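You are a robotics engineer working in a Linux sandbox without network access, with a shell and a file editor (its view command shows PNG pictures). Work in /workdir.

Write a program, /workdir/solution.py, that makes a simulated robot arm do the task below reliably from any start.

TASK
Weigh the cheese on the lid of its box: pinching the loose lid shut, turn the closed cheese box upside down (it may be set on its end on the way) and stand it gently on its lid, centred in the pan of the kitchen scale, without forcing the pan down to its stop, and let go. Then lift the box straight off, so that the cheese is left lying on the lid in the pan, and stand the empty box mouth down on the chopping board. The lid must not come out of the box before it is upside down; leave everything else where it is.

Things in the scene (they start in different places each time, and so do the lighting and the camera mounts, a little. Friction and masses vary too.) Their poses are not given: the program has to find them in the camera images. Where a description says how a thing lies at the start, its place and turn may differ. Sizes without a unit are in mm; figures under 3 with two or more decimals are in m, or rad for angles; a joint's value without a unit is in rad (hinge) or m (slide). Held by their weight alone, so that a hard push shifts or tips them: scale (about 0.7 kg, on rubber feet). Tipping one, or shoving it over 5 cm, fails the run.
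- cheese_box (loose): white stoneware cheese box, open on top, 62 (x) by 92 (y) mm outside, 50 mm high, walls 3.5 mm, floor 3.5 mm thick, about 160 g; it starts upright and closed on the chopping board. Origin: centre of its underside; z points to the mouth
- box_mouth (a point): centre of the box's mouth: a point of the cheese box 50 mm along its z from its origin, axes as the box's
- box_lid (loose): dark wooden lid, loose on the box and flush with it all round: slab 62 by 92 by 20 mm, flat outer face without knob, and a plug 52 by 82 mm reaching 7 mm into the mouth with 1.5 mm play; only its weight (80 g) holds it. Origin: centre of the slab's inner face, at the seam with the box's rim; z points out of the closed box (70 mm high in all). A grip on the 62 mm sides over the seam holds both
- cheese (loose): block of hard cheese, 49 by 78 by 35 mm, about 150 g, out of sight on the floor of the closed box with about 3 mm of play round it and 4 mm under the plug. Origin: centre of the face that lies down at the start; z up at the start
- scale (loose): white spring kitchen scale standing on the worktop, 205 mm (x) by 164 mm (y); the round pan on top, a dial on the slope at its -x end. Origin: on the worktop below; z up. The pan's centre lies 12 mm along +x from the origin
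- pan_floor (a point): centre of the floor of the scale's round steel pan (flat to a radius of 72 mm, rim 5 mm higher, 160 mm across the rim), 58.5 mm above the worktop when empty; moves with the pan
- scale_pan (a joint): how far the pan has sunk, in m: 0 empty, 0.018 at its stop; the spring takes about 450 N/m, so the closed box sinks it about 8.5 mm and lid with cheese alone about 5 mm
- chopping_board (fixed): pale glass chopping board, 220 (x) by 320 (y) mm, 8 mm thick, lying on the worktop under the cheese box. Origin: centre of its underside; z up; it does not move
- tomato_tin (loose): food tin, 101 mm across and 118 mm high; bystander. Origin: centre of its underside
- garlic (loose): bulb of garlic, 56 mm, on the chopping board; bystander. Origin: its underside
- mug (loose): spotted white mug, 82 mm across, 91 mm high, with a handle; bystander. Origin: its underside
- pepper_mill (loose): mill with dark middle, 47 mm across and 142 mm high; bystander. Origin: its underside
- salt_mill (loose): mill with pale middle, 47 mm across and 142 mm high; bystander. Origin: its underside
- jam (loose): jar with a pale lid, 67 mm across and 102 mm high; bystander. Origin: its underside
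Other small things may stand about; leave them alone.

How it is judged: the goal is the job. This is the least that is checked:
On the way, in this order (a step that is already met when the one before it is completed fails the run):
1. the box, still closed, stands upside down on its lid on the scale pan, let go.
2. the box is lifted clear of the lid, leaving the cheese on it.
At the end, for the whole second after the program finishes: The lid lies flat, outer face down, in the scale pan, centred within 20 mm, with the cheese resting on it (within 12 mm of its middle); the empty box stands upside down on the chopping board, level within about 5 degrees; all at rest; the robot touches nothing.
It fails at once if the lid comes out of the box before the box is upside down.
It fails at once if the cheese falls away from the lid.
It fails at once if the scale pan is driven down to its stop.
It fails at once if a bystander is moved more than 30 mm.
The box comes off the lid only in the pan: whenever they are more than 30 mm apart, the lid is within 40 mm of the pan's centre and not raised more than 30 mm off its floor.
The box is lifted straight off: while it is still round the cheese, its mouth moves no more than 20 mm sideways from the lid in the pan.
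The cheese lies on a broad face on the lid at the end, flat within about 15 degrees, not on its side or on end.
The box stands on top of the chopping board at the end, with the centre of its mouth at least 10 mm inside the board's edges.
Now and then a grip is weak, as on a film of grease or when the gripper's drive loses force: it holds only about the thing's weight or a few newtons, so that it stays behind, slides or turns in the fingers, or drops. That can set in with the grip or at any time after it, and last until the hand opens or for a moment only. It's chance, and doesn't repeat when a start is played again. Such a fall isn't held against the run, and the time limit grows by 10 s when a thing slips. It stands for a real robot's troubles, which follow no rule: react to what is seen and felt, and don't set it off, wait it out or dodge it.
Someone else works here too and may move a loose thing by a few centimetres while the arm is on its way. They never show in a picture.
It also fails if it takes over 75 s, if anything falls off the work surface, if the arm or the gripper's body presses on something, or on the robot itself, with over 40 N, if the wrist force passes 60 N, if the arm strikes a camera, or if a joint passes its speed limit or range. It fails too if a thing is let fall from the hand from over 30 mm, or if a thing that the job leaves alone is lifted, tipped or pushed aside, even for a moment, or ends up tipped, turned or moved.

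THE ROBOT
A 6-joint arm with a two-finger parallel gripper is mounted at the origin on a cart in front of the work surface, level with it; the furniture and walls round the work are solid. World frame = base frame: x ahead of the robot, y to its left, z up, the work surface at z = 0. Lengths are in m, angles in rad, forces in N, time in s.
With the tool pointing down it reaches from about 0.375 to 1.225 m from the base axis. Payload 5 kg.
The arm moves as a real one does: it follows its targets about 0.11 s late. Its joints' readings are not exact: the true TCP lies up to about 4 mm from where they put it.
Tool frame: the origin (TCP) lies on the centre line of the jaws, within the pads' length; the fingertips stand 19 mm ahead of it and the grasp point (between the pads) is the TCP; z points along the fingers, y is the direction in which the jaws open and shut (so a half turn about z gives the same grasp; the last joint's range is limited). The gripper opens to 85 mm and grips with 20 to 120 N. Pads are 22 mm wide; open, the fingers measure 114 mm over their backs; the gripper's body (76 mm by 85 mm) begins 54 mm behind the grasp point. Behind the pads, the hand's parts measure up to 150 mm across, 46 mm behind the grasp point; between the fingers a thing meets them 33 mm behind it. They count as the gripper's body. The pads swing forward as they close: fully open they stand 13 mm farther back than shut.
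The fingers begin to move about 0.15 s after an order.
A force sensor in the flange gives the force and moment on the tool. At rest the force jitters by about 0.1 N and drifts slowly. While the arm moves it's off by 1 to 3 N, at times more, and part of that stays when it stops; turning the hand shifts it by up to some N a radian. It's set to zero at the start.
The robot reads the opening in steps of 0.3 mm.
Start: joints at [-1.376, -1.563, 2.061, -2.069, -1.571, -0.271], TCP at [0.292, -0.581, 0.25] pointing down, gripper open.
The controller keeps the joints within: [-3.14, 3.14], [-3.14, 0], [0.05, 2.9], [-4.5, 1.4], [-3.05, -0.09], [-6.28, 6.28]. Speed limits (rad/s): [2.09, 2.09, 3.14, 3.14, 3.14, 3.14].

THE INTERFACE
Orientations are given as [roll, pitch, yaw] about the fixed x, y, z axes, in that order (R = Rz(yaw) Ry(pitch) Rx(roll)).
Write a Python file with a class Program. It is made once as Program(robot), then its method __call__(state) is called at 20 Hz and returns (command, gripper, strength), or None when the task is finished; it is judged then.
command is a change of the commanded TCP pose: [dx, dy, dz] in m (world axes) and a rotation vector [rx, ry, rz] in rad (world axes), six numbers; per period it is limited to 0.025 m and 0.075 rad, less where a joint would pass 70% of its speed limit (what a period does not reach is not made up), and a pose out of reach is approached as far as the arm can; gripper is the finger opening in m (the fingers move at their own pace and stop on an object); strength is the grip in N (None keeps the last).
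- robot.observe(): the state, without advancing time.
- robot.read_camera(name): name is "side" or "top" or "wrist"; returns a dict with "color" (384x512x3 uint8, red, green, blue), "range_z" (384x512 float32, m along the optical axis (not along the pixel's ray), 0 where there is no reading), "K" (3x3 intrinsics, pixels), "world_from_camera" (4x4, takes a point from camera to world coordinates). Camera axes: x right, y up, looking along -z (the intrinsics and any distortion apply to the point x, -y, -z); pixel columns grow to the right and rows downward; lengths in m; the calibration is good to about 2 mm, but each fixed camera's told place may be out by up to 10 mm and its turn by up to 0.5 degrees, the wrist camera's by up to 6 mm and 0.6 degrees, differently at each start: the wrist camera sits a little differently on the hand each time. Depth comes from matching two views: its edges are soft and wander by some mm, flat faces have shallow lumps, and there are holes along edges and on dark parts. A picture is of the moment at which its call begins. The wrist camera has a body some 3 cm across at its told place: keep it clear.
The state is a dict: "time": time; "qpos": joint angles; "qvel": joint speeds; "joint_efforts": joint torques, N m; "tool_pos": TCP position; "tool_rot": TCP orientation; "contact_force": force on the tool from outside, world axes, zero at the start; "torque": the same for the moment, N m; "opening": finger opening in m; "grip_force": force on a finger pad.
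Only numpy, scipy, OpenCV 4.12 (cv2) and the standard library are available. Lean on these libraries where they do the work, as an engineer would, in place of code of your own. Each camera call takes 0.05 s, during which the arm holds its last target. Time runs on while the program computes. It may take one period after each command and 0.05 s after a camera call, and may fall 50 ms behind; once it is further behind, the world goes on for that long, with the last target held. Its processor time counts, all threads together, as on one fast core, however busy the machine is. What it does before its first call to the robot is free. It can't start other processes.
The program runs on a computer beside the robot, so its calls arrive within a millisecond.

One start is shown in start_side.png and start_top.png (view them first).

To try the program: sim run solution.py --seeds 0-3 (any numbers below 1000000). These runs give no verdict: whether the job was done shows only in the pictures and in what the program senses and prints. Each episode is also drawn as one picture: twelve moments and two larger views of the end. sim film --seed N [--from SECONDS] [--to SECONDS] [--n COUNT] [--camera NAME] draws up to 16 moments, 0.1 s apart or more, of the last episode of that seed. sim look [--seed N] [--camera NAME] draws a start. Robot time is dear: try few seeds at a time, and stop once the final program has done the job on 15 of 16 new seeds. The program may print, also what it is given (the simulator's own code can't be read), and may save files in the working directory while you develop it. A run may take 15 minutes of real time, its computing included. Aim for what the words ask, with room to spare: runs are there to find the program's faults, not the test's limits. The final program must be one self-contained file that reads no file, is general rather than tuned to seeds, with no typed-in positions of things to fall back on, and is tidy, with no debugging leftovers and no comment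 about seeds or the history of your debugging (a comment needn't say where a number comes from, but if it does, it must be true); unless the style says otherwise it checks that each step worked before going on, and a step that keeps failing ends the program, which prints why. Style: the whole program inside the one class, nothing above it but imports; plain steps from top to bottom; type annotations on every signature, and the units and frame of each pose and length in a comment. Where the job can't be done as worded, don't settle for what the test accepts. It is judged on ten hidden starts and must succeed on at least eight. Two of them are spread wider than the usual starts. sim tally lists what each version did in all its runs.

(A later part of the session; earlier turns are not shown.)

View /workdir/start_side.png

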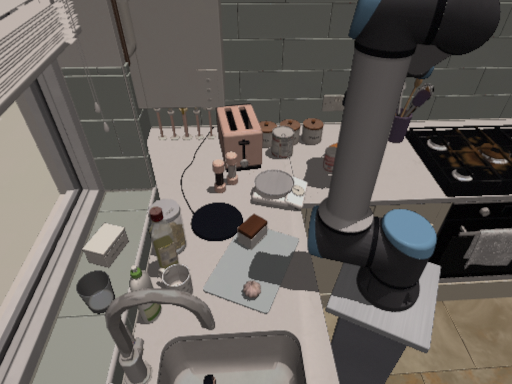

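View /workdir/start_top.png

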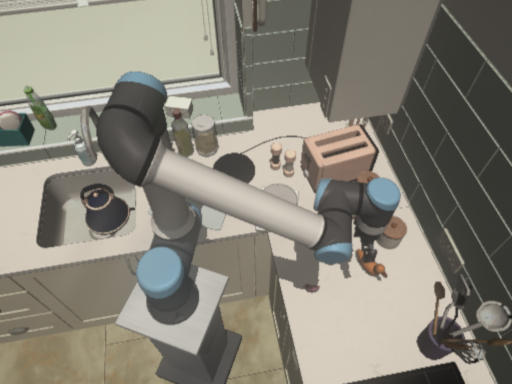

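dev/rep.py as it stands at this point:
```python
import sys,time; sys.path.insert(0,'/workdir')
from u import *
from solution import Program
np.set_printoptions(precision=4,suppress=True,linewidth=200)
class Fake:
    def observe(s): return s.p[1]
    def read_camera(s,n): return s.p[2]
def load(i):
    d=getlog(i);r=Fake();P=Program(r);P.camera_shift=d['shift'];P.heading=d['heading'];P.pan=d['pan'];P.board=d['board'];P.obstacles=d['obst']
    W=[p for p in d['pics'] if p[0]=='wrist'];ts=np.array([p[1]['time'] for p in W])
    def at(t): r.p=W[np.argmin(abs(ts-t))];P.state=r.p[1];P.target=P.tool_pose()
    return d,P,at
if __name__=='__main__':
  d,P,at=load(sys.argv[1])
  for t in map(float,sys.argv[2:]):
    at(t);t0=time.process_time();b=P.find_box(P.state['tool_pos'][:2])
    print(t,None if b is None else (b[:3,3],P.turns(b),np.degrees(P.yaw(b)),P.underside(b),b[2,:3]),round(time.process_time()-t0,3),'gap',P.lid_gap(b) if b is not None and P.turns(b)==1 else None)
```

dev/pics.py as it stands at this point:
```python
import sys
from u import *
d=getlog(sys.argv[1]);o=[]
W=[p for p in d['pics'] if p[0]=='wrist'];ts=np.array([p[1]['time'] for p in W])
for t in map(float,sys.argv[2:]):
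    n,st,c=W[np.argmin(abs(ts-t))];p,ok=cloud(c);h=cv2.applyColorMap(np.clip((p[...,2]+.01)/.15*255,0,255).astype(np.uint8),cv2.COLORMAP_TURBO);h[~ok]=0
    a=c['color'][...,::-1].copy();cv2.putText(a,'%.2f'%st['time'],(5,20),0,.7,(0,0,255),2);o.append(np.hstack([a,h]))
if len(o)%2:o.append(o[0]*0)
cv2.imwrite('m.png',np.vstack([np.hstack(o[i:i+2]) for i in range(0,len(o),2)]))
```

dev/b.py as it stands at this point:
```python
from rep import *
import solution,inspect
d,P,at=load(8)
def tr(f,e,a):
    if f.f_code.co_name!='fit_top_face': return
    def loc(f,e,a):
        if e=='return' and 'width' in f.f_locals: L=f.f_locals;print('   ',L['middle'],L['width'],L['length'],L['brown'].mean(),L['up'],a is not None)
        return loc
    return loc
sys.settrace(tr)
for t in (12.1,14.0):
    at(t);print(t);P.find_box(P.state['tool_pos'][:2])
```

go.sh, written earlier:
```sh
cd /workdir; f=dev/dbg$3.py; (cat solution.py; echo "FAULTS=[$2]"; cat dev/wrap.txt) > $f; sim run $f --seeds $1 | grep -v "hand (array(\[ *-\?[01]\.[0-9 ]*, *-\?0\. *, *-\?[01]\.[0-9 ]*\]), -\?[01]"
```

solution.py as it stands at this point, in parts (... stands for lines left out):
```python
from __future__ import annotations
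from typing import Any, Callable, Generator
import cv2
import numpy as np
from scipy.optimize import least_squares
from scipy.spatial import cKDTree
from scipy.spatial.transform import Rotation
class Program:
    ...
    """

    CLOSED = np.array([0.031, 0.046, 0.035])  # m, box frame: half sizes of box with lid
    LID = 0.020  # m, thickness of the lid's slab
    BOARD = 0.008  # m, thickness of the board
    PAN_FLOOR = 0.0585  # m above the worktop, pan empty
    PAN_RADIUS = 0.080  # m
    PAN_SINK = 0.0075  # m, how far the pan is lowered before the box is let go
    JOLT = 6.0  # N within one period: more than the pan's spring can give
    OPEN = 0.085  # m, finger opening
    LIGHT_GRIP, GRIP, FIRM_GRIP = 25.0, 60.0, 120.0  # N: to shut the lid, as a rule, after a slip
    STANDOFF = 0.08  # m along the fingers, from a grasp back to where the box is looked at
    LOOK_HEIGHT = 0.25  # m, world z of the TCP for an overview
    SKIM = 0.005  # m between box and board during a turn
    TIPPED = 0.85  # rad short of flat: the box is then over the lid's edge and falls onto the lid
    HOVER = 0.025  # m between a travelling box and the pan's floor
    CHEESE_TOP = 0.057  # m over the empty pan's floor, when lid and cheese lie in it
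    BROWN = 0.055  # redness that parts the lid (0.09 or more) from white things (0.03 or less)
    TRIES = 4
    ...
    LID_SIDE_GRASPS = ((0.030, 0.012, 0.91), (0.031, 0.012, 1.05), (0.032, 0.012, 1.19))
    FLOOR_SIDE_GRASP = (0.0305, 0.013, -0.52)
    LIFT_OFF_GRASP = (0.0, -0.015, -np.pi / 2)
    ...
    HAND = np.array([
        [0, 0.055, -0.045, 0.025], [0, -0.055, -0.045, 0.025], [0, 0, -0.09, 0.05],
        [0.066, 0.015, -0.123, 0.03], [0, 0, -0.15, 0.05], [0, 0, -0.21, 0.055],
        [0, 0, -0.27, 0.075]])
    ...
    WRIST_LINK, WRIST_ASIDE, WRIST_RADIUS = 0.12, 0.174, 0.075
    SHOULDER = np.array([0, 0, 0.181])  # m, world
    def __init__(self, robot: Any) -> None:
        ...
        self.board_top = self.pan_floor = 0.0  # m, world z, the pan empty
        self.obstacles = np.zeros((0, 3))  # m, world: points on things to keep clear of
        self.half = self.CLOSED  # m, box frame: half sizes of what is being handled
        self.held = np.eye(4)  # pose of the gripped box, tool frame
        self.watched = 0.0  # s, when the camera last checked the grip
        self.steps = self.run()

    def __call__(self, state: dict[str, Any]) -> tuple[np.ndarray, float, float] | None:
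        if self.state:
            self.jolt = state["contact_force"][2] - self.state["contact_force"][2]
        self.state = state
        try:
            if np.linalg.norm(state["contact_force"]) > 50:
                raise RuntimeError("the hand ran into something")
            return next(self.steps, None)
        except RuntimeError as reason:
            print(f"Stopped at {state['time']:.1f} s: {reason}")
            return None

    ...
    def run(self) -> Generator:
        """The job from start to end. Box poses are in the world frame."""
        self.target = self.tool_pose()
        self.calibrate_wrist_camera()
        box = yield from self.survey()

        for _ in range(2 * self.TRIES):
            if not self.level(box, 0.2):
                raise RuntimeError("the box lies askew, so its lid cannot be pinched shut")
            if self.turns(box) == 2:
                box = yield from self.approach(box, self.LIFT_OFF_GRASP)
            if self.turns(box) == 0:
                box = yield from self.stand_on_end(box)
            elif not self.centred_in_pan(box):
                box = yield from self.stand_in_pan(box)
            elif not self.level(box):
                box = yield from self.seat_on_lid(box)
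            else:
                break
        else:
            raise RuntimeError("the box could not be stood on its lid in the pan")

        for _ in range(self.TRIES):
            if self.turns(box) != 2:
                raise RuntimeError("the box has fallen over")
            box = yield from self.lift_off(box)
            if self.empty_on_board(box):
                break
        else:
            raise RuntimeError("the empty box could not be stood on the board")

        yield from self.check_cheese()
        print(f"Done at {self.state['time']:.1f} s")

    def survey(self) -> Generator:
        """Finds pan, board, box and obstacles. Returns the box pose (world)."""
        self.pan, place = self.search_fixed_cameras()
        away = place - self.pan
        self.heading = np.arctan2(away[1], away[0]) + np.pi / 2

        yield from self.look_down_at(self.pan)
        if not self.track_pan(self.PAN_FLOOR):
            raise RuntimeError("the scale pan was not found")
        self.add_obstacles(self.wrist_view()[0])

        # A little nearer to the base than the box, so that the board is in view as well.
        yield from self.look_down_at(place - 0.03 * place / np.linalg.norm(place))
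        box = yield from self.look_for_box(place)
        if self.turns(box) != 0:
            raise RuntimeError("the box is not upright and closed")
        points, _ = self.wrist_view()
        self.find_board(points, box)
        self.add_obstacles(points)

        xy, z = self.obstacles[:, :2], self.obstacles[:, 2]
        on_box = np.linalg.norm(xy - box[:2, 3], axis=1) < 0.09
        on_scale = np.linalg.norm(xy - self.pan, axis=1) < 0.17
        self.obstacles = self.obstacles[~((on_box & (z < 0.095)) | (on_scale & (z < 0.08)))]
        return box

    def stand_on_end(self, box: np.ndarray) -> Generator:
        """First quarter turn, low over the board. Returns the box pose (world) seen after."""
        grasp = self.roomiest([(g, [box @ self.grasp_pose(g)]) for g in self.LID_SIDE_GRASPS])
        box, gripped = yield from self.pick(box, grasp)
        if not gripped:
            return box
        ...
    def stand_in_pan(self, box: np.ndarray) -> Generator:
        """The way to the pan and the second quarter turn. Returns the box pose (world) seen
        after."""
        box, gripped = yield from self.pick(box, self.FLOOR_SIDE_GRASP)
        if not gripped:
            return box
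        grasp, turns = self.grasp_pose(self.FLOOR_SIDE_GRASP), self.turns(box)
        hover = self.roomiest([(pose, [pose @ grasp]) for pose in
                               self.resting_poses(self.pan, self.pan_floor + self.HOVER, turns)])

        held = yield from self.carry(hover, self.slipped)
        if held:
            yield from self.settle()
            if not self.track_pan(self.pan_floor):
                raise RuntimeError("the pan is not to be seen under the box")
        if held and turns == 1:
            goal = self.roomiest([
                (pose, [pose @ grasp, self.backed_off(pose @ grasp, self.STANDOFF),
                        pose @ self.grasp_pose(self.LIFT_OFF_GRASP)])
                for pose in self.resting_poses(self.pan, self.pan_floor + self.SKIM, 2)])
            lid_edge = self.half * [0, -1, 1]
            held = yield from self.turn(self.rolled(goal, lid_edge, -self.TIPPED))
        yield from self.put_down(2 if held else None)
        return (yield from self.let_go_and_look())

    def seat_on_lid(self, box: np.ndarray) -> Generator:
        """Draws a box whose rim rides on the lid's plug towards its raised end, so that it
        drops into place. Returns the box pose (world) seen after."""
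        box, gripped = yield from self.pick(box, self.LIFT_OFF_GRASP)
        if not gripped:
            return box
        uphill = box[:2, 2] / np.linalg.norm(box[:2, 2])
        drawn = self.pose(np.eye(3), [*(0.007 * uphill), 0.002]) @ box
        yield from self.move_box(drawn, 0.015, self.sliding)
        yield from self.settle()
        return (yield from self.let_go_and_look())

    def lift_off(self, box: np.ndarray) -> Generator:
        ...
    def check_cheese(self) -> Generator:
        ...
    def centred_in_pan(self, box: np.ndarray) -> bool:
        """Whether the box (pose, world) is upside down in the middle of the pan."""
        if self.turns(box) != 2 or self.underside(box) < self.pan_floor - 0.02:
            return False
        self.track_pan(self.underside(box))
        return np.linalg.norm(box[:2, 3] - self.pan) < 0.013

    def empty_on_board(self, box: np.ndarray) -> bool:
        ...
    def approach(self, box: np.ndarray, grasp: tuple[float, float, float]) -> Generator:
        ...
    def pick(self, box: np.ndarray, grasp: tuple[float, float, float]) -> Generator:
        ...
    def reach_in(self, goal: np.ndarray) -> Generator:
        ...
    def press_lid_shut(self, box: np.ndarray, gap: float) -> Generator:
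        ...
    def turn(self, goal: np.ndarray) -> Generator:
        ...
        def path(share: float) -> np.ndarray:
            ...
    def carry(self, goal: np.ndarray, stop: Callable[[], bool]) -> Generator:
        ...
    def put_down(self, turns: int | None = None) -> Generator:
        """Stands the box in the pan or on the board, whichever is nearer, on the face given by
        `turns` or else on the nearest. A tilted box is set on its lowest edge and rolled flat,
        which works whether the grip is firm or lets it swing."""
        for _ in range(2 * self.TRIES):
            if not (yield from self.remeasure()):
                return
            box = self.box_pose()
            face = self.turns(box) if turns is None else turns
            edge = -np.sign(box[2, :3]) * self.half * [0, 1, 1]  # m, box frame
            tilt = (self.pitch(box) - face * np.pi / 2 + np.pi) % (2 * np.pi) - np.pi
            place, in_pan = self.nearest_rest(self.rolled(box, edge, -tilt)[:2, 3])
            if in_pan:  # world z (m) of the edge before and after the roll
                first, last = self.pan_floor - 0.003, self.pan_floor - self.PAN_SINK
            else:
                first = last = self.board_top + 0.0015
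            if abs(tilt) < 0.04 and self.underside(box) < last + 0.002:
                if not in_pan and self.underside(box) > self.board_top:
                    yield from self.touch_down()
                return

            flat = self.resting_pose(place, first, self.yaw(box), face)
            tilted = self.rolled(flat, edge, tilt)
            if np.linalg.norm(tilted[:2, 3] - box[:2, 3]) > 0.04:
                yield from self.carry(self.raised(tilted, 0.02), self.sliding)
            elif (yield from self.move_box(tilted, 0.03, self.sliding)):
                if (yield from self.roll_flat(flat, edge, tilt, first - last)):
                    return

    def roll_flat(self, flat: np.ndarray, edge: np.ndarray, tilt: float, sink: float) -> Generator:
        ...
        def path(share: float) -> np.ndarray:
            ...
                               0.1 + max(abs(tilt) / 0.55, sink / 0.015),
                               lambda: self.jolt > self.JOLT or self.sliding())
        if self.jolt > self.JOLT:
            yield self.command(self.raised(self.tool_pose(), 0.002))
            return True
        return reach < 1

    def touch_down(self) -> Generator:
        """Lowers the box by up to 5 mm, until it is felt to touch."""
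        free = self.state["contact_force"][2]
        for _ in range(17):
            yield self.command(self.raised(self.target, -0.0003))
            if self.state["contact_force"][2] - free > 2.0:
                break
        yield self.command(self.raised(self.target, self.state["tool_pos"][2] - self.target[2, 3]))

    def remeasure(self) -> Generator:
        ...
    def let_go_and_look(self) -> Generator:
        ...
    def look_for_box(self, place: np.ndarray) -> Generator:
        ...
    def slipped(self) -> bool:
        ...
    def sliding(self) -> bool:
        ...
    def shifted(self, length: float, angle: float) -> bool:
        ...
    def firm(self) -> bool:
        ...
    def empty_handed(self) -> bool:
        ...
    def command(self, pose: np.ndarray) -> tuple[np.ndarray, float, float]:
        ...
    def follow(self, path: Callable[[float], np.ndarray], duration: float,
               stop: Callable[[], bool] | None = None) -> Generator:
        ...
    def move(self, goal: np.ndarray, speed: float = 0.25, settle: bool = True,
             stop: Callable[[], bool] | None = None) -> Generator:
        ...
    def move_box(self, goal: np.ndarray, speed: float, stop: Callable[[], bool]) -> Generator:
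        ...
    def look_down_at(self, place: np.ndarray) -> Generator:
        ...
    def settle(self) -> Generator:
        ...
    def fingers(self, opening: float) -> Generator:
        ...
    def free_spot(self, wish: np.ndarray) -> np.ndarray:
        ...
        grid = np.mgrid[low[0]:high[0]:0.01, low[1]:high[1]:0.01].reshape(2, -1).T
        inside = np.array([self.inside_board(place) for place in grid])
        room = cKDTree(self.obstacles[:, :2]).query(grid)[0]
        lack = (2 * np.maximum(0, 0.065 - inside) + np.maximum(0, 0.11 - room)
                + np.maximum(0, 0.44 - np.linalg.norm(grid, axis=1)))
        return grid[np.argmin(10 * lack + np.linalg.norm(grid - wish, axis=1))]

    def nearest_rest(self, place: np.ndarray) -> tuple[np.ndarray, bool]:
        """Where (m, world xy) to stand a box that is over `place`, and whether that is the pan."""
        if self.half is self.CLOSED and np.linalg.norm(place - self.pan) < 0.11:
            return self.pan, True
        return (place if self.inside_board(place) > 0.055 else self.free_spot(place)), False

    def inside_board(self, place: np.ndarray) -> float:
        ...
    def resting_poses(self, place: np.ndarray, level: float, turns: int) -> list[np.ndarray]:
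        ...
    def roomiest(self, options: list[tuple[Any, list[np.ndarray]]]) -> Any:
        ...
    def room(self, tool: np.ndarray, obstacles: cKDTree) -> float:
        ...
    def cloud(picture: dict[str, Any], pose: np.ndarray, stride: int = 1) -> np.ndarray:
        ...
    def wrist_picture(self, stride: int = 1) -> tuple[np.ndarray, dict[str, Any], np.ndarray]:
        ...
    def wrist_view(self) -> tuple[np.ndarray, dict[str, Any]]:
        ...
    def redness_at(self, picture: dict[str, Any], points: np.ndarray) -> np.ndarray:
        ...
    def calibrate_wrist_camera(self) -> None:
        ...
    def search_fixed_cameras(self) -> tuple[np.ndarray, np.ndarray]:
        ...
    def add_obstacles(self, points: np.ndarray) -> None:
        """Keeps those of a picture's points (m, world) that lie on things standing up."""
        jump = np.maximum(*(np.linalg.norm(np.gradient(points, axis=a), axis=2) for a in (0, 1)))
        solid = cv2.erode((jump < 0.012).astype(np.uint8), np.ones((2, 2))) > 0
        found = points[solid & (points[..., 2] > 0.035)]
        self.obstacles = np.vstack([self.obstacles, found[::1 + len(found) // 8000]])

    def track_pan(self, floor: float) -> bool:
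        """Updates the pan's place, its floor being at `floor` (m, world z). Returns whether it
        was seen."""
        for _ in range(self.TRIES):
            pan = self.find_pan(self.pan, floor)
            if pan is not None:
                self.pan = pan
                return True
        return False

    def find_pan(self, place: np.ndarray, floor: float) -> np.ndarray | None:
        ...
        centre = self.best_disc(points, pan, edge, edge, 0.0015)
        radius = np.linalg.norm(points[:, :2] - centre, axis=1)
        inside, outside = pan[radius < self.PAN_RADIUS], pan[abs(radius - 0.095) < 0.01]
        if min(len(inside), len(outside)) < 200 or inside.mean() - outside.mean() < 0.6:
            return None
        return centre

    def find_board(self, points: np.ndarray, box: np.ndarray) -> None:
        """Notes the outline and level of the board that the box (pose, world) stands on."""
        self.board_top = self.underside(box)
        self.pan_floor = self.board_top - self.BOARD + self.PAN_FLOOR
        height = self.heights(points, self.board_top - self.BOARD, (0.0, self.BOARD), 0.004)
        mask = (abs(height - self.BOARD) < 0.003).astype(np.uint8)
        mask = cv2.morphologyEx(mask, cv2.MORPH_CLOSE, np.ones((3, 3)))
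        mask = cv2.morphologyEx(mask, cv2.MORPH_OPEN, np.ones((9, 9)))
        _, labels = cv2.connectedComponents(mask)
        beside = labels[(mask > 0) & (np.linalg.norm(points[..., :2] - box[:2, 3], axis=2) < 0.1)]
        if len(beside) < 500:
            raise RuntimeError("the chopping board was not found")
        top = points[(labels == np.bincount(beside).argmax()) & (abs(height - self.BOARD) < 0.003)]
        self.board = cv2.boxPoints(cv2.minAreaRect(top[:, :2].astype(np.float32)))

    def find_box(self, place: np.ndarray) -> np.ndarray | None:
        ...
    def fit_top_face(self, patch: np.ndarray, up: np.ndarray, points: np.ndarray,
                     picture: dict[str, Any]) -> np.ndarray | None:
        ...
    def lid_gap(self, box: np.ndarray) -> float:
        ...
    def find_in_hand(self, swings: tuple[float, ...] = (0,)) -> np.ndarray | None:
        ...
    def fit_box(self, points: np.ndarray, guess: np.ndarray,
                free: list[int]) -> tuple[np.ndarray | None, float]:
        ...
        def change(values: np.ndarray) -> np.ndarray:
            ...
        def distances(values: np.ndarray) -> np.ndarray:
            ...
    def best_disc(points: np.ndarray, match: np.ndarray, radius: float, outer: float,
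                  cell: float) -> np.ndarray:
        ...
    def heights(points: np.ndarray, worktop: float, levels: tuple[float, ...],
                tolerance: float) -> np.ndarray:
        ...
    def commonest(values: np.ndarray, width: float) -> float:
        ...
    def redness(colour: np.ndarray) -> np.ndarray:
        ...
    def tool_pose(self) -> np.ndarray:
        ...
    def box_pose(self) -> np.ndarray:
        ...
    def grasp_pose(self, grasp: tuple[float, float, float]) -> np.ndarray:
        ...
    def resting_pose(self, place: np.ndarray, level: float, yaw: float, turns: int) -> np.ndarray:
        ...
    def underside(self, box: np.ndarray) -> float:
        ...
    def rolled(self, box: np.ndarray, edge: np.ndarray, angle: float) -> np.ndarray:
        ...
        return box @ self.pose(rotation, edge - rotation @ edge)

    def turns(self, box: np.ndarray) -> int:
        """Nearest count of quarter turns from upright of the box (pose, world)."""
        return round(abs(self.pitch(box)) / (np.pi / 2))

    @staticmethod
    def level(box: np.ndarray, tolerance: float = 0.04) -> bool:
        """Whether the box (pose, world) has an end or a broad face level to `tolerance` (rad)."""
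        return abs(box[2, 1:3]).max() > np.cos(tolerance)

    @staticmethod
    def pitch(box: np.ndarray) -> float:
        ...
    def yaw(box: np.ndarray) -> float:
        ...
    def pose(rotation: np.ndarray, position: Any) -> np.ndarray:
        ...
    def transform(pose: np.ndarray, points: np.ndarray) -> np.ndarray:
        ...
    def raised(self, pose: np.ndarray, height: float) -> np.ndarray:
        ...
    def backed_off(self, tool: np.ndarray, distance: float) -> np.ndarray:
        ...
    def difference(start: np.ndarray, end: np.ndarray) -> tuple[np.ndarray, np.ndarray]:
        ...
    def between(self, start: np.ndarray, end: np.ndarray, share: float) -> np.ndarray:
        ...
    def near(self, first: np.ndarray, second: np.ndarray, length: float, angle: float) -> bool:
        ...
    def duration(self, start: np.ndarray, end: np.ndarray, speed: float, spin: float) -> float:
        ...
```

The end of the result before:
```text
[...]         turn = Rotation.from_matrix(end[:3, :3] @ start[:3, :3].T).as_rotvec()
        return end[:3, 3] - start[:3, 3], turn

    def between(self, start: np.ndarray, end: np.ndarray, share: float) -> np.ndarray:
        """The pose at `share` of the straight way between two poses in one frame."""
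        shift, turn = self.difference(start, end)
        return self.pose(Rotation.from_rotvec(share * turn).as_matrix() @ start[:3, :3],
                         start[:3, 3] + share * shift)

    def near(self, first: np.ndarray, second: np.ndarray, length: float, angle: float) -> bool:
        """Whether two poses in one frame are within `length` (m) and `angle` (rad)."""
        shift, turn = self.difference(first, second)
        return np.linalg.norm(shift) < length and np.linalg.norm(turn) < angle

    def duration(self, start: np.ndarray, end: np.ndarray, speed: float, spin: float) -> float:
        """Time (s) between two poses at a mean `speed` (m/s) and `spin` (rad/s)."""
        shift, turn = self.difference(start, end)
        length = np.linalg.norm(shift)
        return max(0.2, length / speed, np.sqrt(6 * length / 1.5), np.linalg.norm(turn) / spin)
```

```bash
cd /workdir; python3 - <<'E'
import re
s=open('solution.py').read()
def rep(a,b):
    global s
    assert a in s,a
    s=s.replace(a,b)
def block(a,b,new):
    global s
    i=s.index(a);j=s.index(b,i);s=s[:i]+new+s[j:]
rep("[*(0.007 * uphill), 0.002]) @ box","[*(0.007 * uphill), 0.005]) @ box  # the pan rises with it")
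s=s.replace("self.level(","self.is_level(");rep("def level(","def is_level(")
rep('''def is_level(box: np.ndarray, tolerance: float = 0.04) -> bool:''','''def is_level(box: np.ndarray, tolerance: float = 0.04) -> bool:''')
block("    def track_pan(","    def find_board",'''    def track_pan(self, floor: float) -> float:
        """Updates the pan's place, its floor being near `floor` (m, world z). Returns the floor's
        level as seen (m, world z)."""
        for _ in range(self.TRIES):
            pan = self.find_pan(self.pan, floor)
            if pan is not None:
                self.pan = pan[:2]
                return pan[2]
        raise RuntimeError("the scale pan is not where it should be")

    def find_pan(self, place: np.ndarray, floor: float) -> np.ndarray | None:
        """Centre of the pan's floor (m, world) near `place` (m, world xy) and `floor` (m, world
        z). What stands in the pan or hides it is left out of the match."""
        points = self.wrist_view()[0].reshape(-1, 3)
        radius, z = np.linalg.norm(points[:, :2] - place, axis=1), points[:, 2]
        floor = self.commonest(z[(radius < 0.07) & (abs(z - floor) < 0.006)], 0.002)
        points = points[(radius < 0.17) & (z < floor + 0.008)]
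        pan = points[:, 2] > floor - 0.003
        if pan.sum() < 300:
            return None
        edge = self.PAN_RADIUS + 0.001  # m, as it shows in the blurred depth
        centre = self.best_disc(points, pan, edge, edge, 0.0015)
        radius = np.linalg.norm(points[:, :2] - centre, axis=1)
        inside, outside = pan[radius < self.PAN_RADIUS], pan[abs(radius - 0.095) < 0.01]
        if min(len(inside), len(outside)) < 200 or inside.mean() - outside.mean() < 0.6:
            return None
        return np.r_[centre, floor]

''')
rep('''        if not self.track_pan(self.PAN_FLOOR):
            raise RuntimeError("the scale pan was not found")
''','''        self.pan_floor = self.track_pan(self.PAN_FLOOR)
''')
rep('''            if not self.track_pan(self.pan_floor):
                raise RuntimeError("the pan is not to be seen under the box")
''','''            self.track_pan(self.pan_floor)  # the scale may have been moved meanwhile
''')
rep("        self.pan_floor = self.board_top - self.BOARD + self.PAN_FLOOR\n","")
rep('''        if self.turns(box) != 2 or self.underside(box) < self.pan_floor - 0.02:
            return False
        self.track_pan(self.underside(box))
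''','''        if self.turns(box) != 2 or self.underside(box) < self.pan_floor - 0.02:
            return False
        self.track_pan(self.pan_floor - self.PAN_SINK)
''')
rep("PAN_SINK = 0.0075","PAN_SINK = 0.008")
rep("first = last = self.board_top + 0.0015","first = last = self.board_top + 0.003")
rep('''                if not in_pan and self.underside(box) > self.board_top:
                    yield from self.touch_down()
''','''                if not in_pan and self.underside(box) > self.board_top:
                    yield from self.touch_down(self.underside(box) - self.board_top + 0.004)
''')
block("    def touch_down(","            if self.state",'''    def touch_down(self, travel: float) -> Generator:
        """Lowers the box by up to `travel` (m), until it is felt to touch."""
        step = 0.0003  # m per period
        free = self.state["contact_force"][2]
        for _ in range(round(travel / step)):
            yield self.command(self.raised(self.target, -step))
''')
ret={'np.ndarray':'survey stand_on_end stand_in_pan seat_on_lid lift_off approach let_go_and_look look_for_box','bool':'turn carry roll_flat remeasure follow move move_box','tuple[np.ndarray, bool]':'pick'}
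R={n:k for k,v in ret.items() for n in v.split()}
s=re.sub(r'def (\w+)(\([^"]*?\)) -> Generator:',lambda m:f"def {m[1]}{m[2]} -> Generator[tuple, None, {R.get(m[1],'None')}]:",s)
out=[]
for l in s.split('\n'):
    if len(l)>100 and l.lstrip().startswith('def '):
        i=l.index('(');j=l.rindex(', ',0,l.index(') ->'))
        while l[:j].count('[')!=l[:j].count(']'): j=l.rindex(', ',0,j)
        out+= [l[:j+1],' '*(i+1)+l[j+2:]]
    else: out.append(l)
open('solution.py','w').write('\n'.join(out))
E
awk 'length>100{print FILENAME":"FNR": "$0}' solution.py; grep -n -B1 "Generator\[" solution.py | grep -v '^[0-9]*-$' | grep -v '^--'; sed -n 272,345p solution.py
```

```text
92:    def run(self) -> Generator[tuple, None, None]:
126:    def survey(self) -> Generator[tuple, None, np.ndarray]:
151:    def stand_on_end(self, box: np.ndarray) -> Generator[tuple, None, np.ndarray]:
166:    def stand_in_pan(self, box: np.ndarray) -> Generator[tuple, None, np.ndarray]:
190:    def seat_on_lid(self, box: np.ndarray) -> Generator[tuple, None, np.ndarray]:
202:    def lift_off(self, box: np.ndarray) -> Generator[tuple, None, np.ndarray]:
226:    def check_cheese(self) -> Generator[tuple, None, None]:
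251-    def approach(self, box: np.ndarray,
252:                 grasp: tuple[float, float, float]) -> Generator[tuple, None, np.ndarray]:
269-    def pick(self, box: np.ndarray,
270:             grasp: tuple[float, float, float]) -> Generator[tuple, None, tuple[np.ndarray, bool]]:
291:    def reach_in(self, goal: np.ndarray) -> Generator[tuple, None, None]:
300:    def press_lid_shut(self, box: np.ndarray, gap: float) -> Generator[tuple, None, None]:
314:    def turn(self, goal: np.ndarray) -> Generator[tuple, None, bool]:
327:    def carry(self, goal: np.ndarray, stop: Callable[[], bool]) -> Generator[tuple, None, None]:
342:    def put_down(self, turns: int | None = None) -> Generator[tuple, None, None]:
371-    def roll_flat(self, flat: np.ndarray, edge: np.ndarray, tilt: float,
372:                  sink: float) -> Generator[tuple, None, bool]:
390:    def touch_down(self, travel: float) -> Generator[tuple, None, None]:
400:    def remeasure(self) -> Generator[tuple, None, bool]:
409:    def let_go_and_look(self) -> Generator[tuple, None, np.ndarray]:
416:    def look_for_box(self, place: np.ndarray) -> Generator[tuple, None, np.ndarray]:
464-    def follow(self, path: Callable[[float], np.ndarray], duration: float,
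465:               stop: Callable[[], bool] | None = None) -> Generator[tuple, None, bool]:
476-    def move(self, goal: np.ndarray, speed: float = 0.25, settle: bool = True,
477:             stop: Callable[[], bool] | None = None) -> Generator[tuple, None, bool]:
487-    def move_box(self, goal: np.ndarray, speed: float,
488:                 stop: Callable[[], bool]) -> Generator[tuple, None, bool]:
493:    def look_down_at(self, place: np.ndarray) -> Generator[tuple, None, None]:
501:    def settle(self) -> Generator[tuple, None, None]:
510:    def fingers(self, opening: float) -> Generator[tuple, None, None]:
        turns = self.turns(box)
        box = yield from self.approach(box, grasp)
        if self.turns(box) != turns:
            return box, False
        yield from self.reach_in(box @ self.grasp_pose(grasp))
        planned = np.linalg.inv(self.grasp_pose(grasp))
        self.held = planned
        seen = self.find_in_hand()
        if seen is not None and self.near(seen, planned, 0.008, 0.1):
            if not self.near(seen, planned, 0.0015, 0.03):
                yield from self.move(self.target @ seen @ self.grasp_pose(grasp))
            yield from self.fingers(0.0)
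            seen = self.find_in_hand()
            if seen is not None and self.near(seen, planned, 0.004, 0.07) and self.firm():
                self.held = seen
                return self.box_pose(), True
        print(f"No good grip at {self.state['time']:.1f} s; looking again")
        return (yield from self.let_go_and_look()), False

    def reach_in(self, goal: np.ndarray) -> Generator[tuple, None, None]:
        """Moves the open hand along its fingers to `goal` (TCP pose, world), stopping if it
        meets something."""
        yield from self.move(self.backed_off(goal, 0.045), settle=False)
        before = self.state["contact_force"]
        in_pan = np.linalg.norm(goal[:2, 3] - self.pan) < self.PAN_RADIUS
        yield from self.move(goal, speed=0.06, stop=lambda: (
            self.state["contact_force"][2] - before[2] > (4.0 if in_pan else 8.0)))

    def press_lid_shut(self, box: np.ndarray, gap: float) -> Generator[tuple, None, None]:
        """Squeezes floor and lid together on a box on its end (pose, world) that is `gap` (m)
        ajar."""
        print(f"The lid is {1000 * gap:.1f} mm ajar; pressing it shut")
        across = [box @ self.pose(np.array([[side, 0, 0], [0, 0, -1], [0, side, 0]]),
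                                  [0, 0.022, gap / 2]) for side in (1, -1)]
        goal = self.roomiest([(pose, [pose]) for pose in across])
        yield from self.move(self.backed_off(goal, 0.07), settle=False)
        yield from self.reach_in(goal)
        self.strength = self.LIGHT_GRIP
        yield from self.fingers(0.0)
        yield from self.fingers(self.OPEN)
        yield from self.move(self.backed_off(goal, 0.07), speed=0.12, settle=False)

    def turn(self, goal: np.ndarray) -> Generator[tuple, None, bool]:
        """Turns the box to `goal` (pose, world) without its lowest edge rising or dipping on
        the way. Returns whether the grip held."""
        start = self.box_pose()
        first, last = self.underside(start), self.underside(goal)

        def path(share: float) -> np.ndarray:
            box = self.between(start, goal, share)
            box = self.raised(box, first + share * (last - first) - self.underside(box))
            return box @ np.linalg.inv(self.held)

        return (yield from self.follow(path, self.duration(start, goal, 0.1, 0.65), self.slipped))

    def carry(self, goal: np.ndarray, stop: Callable[[], bool]) -> Generator[tuple, None, None]:
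        """Takes the box up, across and down to `goal` (pose, world), over the scale if it is
        near the way. Returns False if `stop` cut it short."""
        start = self.box_pose()
        height = max(self.underside(start), self.underside(goal))
        way = np.linspace(start[:2, 3], goal[:2, 3], 20)
        if np.linalg.norm(way - self.pan, axis=1).min() < 0.17:
            contents = self.HOVER if self.half is self.CLOSED else self.CHEESE_TOP + 0.015
            height = max(height, self.pan_floor + contents)
        for box in (self.raised(start, height - self.underside(start)),
                    self.raised(goal, height - self.underside(goal)), goal):
            if not (yield from self.move_box(box, 0.2, stop)):
                return False
        return True

    def put_down(self, turns: int | None = None) -> Generator[tuple, None, None]:
        """Stands the box in the pan or on the board, whichever is nearer, on the face given by
        `turns` or else on the nearest. A tilted box is set on its lowest edge and rolled flat,
        which works whether the grip is firm or lets it swing."""
```

```bash
cd /workdir; python3 - <<'E'
s=open('solution.py').read()
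def rep(a,b):
    global s
    assert a in s,a
    s=s.replace(a,b)
rep("stop: Callable[[], bool]) -> Generator[tuple, None, None]:","stop: Callable[[], bool]) -> Generator[tuple, None, bool]:")
rep('''        if held:
            yield from self.settle()
            self.track_pan''','''        if self.nearest_rest(self.box_pose()[:2, 3])[1]:
            yield from self.settle()
            self.track_pan''')
open('solution.py','w').write(s)
E
cd dev; python3 - <<'E'
from rep import *
for i in (4,6,7,9,11,12,16):
  d,P,at=load(i);o=[];pan=P.pan.copy()
  for st,w,T,_,_ in d['log']:
    if w.startswith('stand_in_pan/carry'):
      x=np.linalg.norm(st['tool_pos'][:2]-pan)
      if x<.13 and any(abs(p[1]['time']-st['time'])<.02 for p in d['pics']):
        at(st['time']);f=P.find_pan(pan+[.02,0],.0585);o.append((round(x*1e3),None if f is None else round(1e3*np.linalg.norm(f[:2]-pan))))
  t=[l[0]['time'] for l in d['log'] if l[1].startswith('lift_off')][0];at(t);f=P.find_pan(pan,.0505)
  at(1.9 if i!=6 else 1.6);print(i,o[:7],f-[*pan,0],P.find_pan(pan,.0585))
E
cd ..; sim run solution.py --seeds 100-107
```

```text
4 [(122, 18), (79, 13), (42, 7)] [-0.0005  0.0015  0.0503] [ 0.4872 -0.1774  0.0597]
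6 [(92, 11), (59, 12), (35, 6)] [-0.0012  0.0012  0.0494] [ 0.4969 -0.3486  0.0578]
7 [(125, 31), (84, 11), (53, 6)] [-0.0003  0.0021  0.0495] [ 0.4863 -0.189   0.0576]
9 [(102, 53), (63, 8), (34, 5)] [0.0009 0.0027 0.0502] [ 0.5499 -0.2207  0.0591]
11 [(112, 39), (72, 10), (39, 7), (19, 1)] [0.0006 0.0017 0.0489] [ 0.5243 -0.2549  0.0573]
12 [(98, 9), (63, 11), (41, 6)] [0.0003 0.0024 0.0498] [ 0.5237 -0.2613  0.0583]
16 [(90, 6), (50, 4), (23, 1), (26, None), (26, None), (26, 4), (26, 2)] [-0.0001 -0.0004  0.0495] [ 0.5145 -0.1976  0.0582]
seed 100: ran (36.7 s)
  peaks (forces smoothed over 0.04 s; joint_speed as a share of its limit): {'wrist_N': 14.24, 'joint_speed': 0.51}
  printed:
    Done at 35.4 s
seed 101: ran (36.45 s)
  peaks (forces smoothed over 0.04 s; joint_speed as a share of its limit): {'wrist_N': 11.94, 'joint_speed': 0.49}
  printed:
    Done at 35.1 s
seed 102: ran (37.3 s)
  peaks (forces smoothed over 0.04 s; joint_speed as a share of its limit): {'wrist_N': 12.6, 'joint_speed': 0.5}; upsets: ['scale was moved 26 mm at 1.2 s']
  printed:
    Done at 36.0 s
seed 103: ran (36.3 s)
  peaks (forces smoothed over 0.04 s; joint_speed as a share of its limit): {'wrist_N': 12.17, 'joint_speed': 0.51}; upsets: ['scale was moved 18 mm at 1.3 s']
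  printed:
    Done at 35.0 s
seed 104: ran (36.75 s)
  peaks (forces smoothed over 0.04 s; joint_speed as a share of its limit): {'wrist_N': 12.86, 'joint_speed': 0.48}
  printed:
    Done at 35.4 s
seed 105: ran (36.4 s)
  peaks (forces smoothed over 0.04 s; joint_speed as a share of its limit): {'wrist_N': 12.93, 'joint_speed': 0.46}; upsets: ['scale was moved 29 mm at 17.4 s']
  printed:
    Done at 35.0 s
seed 106: ran (15.7 s)
  peaks (forces smoothed over 0.04 s; joint_speed as a share of its limit): {'wrist_N': 10.05, 'joint_speed': 0.5}
  printed:
    Stopped at 14.4 s: the box is lost, or lies in a way that it cannot be gripped
seed 107: ran (45.3 s)
  peaks (forces smoothed over 0.04 s; joint_speed as a share of its limit): {'wrist_N': 13.01, 'joint_speed': 0.48}
  printed:
    The grip gave way at 6.5 s
    The grip gave way at 31.6 s
    Done at 44.0 s
seed 100 drawn, picture: /workdir/pics/film_38_100.png
seed 101 drawn, picture: /workdir/pics/film_38_101.png
seed 102 drawn, picture: /workdir/pics/film_38_102.png
seed 103 drawn, picture: /workdir/pics/film_38_103.png
seed 104 drawn, picture: /workdir/pics/film_38_104.png
seed 105 drawn, picture: /workdir/pics/film_38_105.png
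seed 106 drawn, picture: /workdir/pics/film_38_106.png
seed 107 drawn, picture: /workdir/pics/film_38_107.png
8 run
```

```bash
cd /workdir; sh dev/go.sh 106-106; cd dev; python3 pics.py 20 12.3 14.3; sed -i 's/load(8)/load(20)/; s/for t in (.*):/for t in (12.3,14.3):/' b.py; python3 b.py
```

View /workdir/pics/film_38_106.png

```text
seed 106: ran (15.7 s)
  peaks (forces smoothed over 0.04 s; joint_speed as a share of its limit): {'wrist_N': 8.92, 'joint_speed': 0.5}
  printed:
    1.8 pan [ 0.4827 -0.2533  0.0587]
    3.3 box ([0.4331, 0.0788, 0.0428], 0, 166.5, 'under 0.0078', [0.0, 0.0, 1.0])
    4.5 box ([0.4342, 0.0788, 0.0439], 0, 165.5, 'under 0.0089', [0.0, 0.0, 1.0])
    12.2 box None
    14.1 box None
    14.2 box None
    14.3 box None
    Stopped at 14.4 s: the box is lost, or lies in a way that it cannot be gripped
    log 20
seed 106 drawn, picture: /workdir/pics/film_39_106.png
1 run
12.3
    [ 0.4809 -0.2591  0.0582] 0.14502198749717943 0.15323173328628298 0.0 [-0.0027 -0.0036  1.    ] False
    [ 0.4312 -0.2234  0.0465] 0.1336263223869531 0.13615670804786886 0.0 [-0.1764  0.0775  0.9813] False
    [0.4366 0.0288 0.0988] 0.057056581321147215 0.06823313034686054 0.075 [-0.0071 -0.      1.    ] False
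14.3
    [0.4374 0.0281 0.0998] 0.05659009264688247 0.0660253285980092 0.0 [ 0.0009 -0.0035  1.    ] False
```

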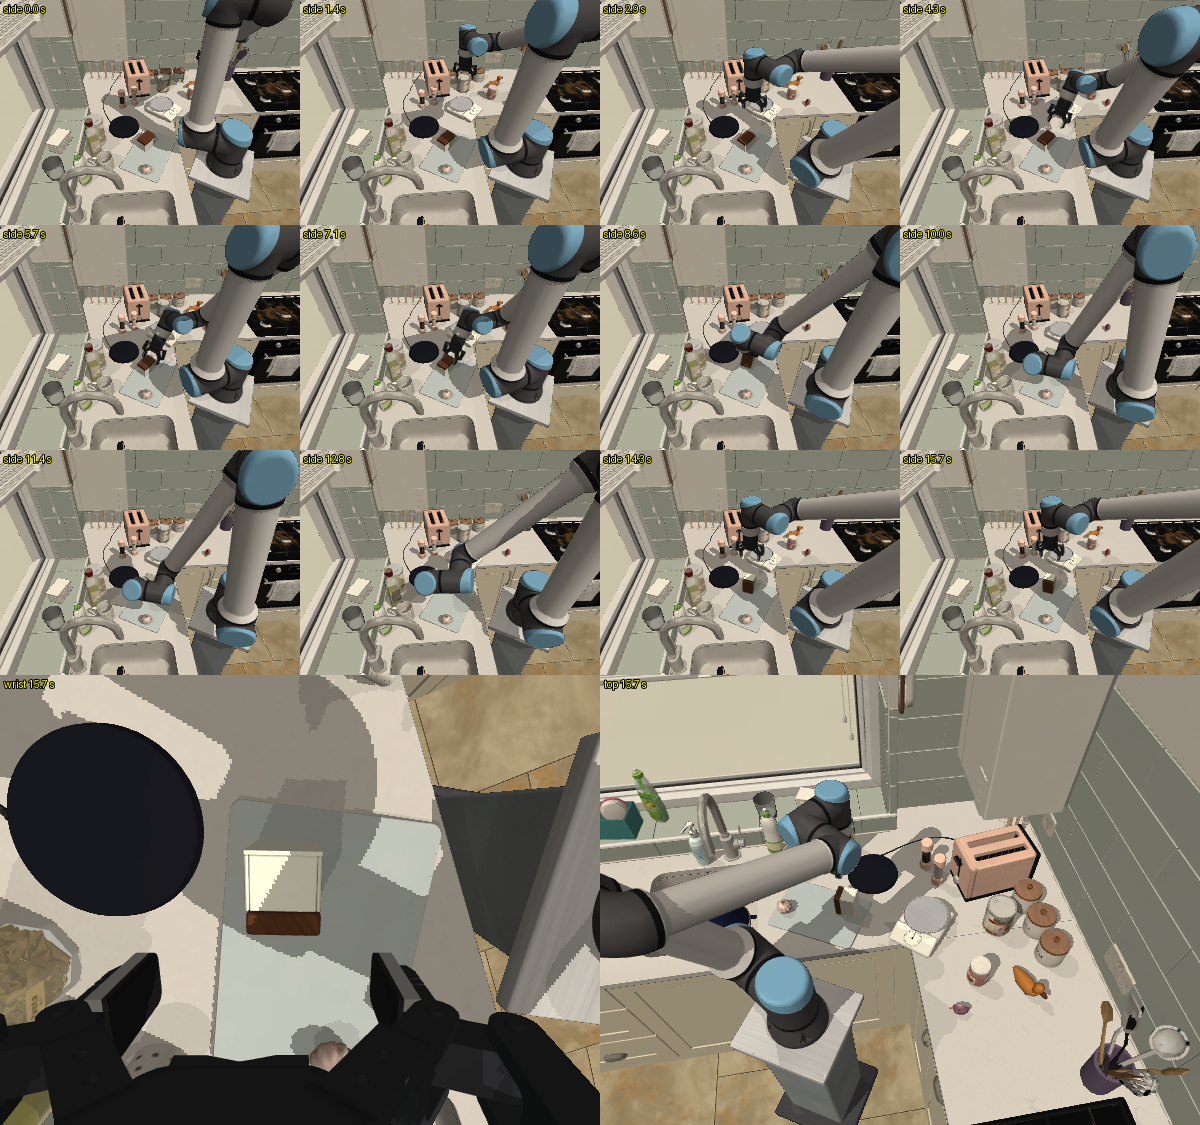

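View /workdir/dev/m.png

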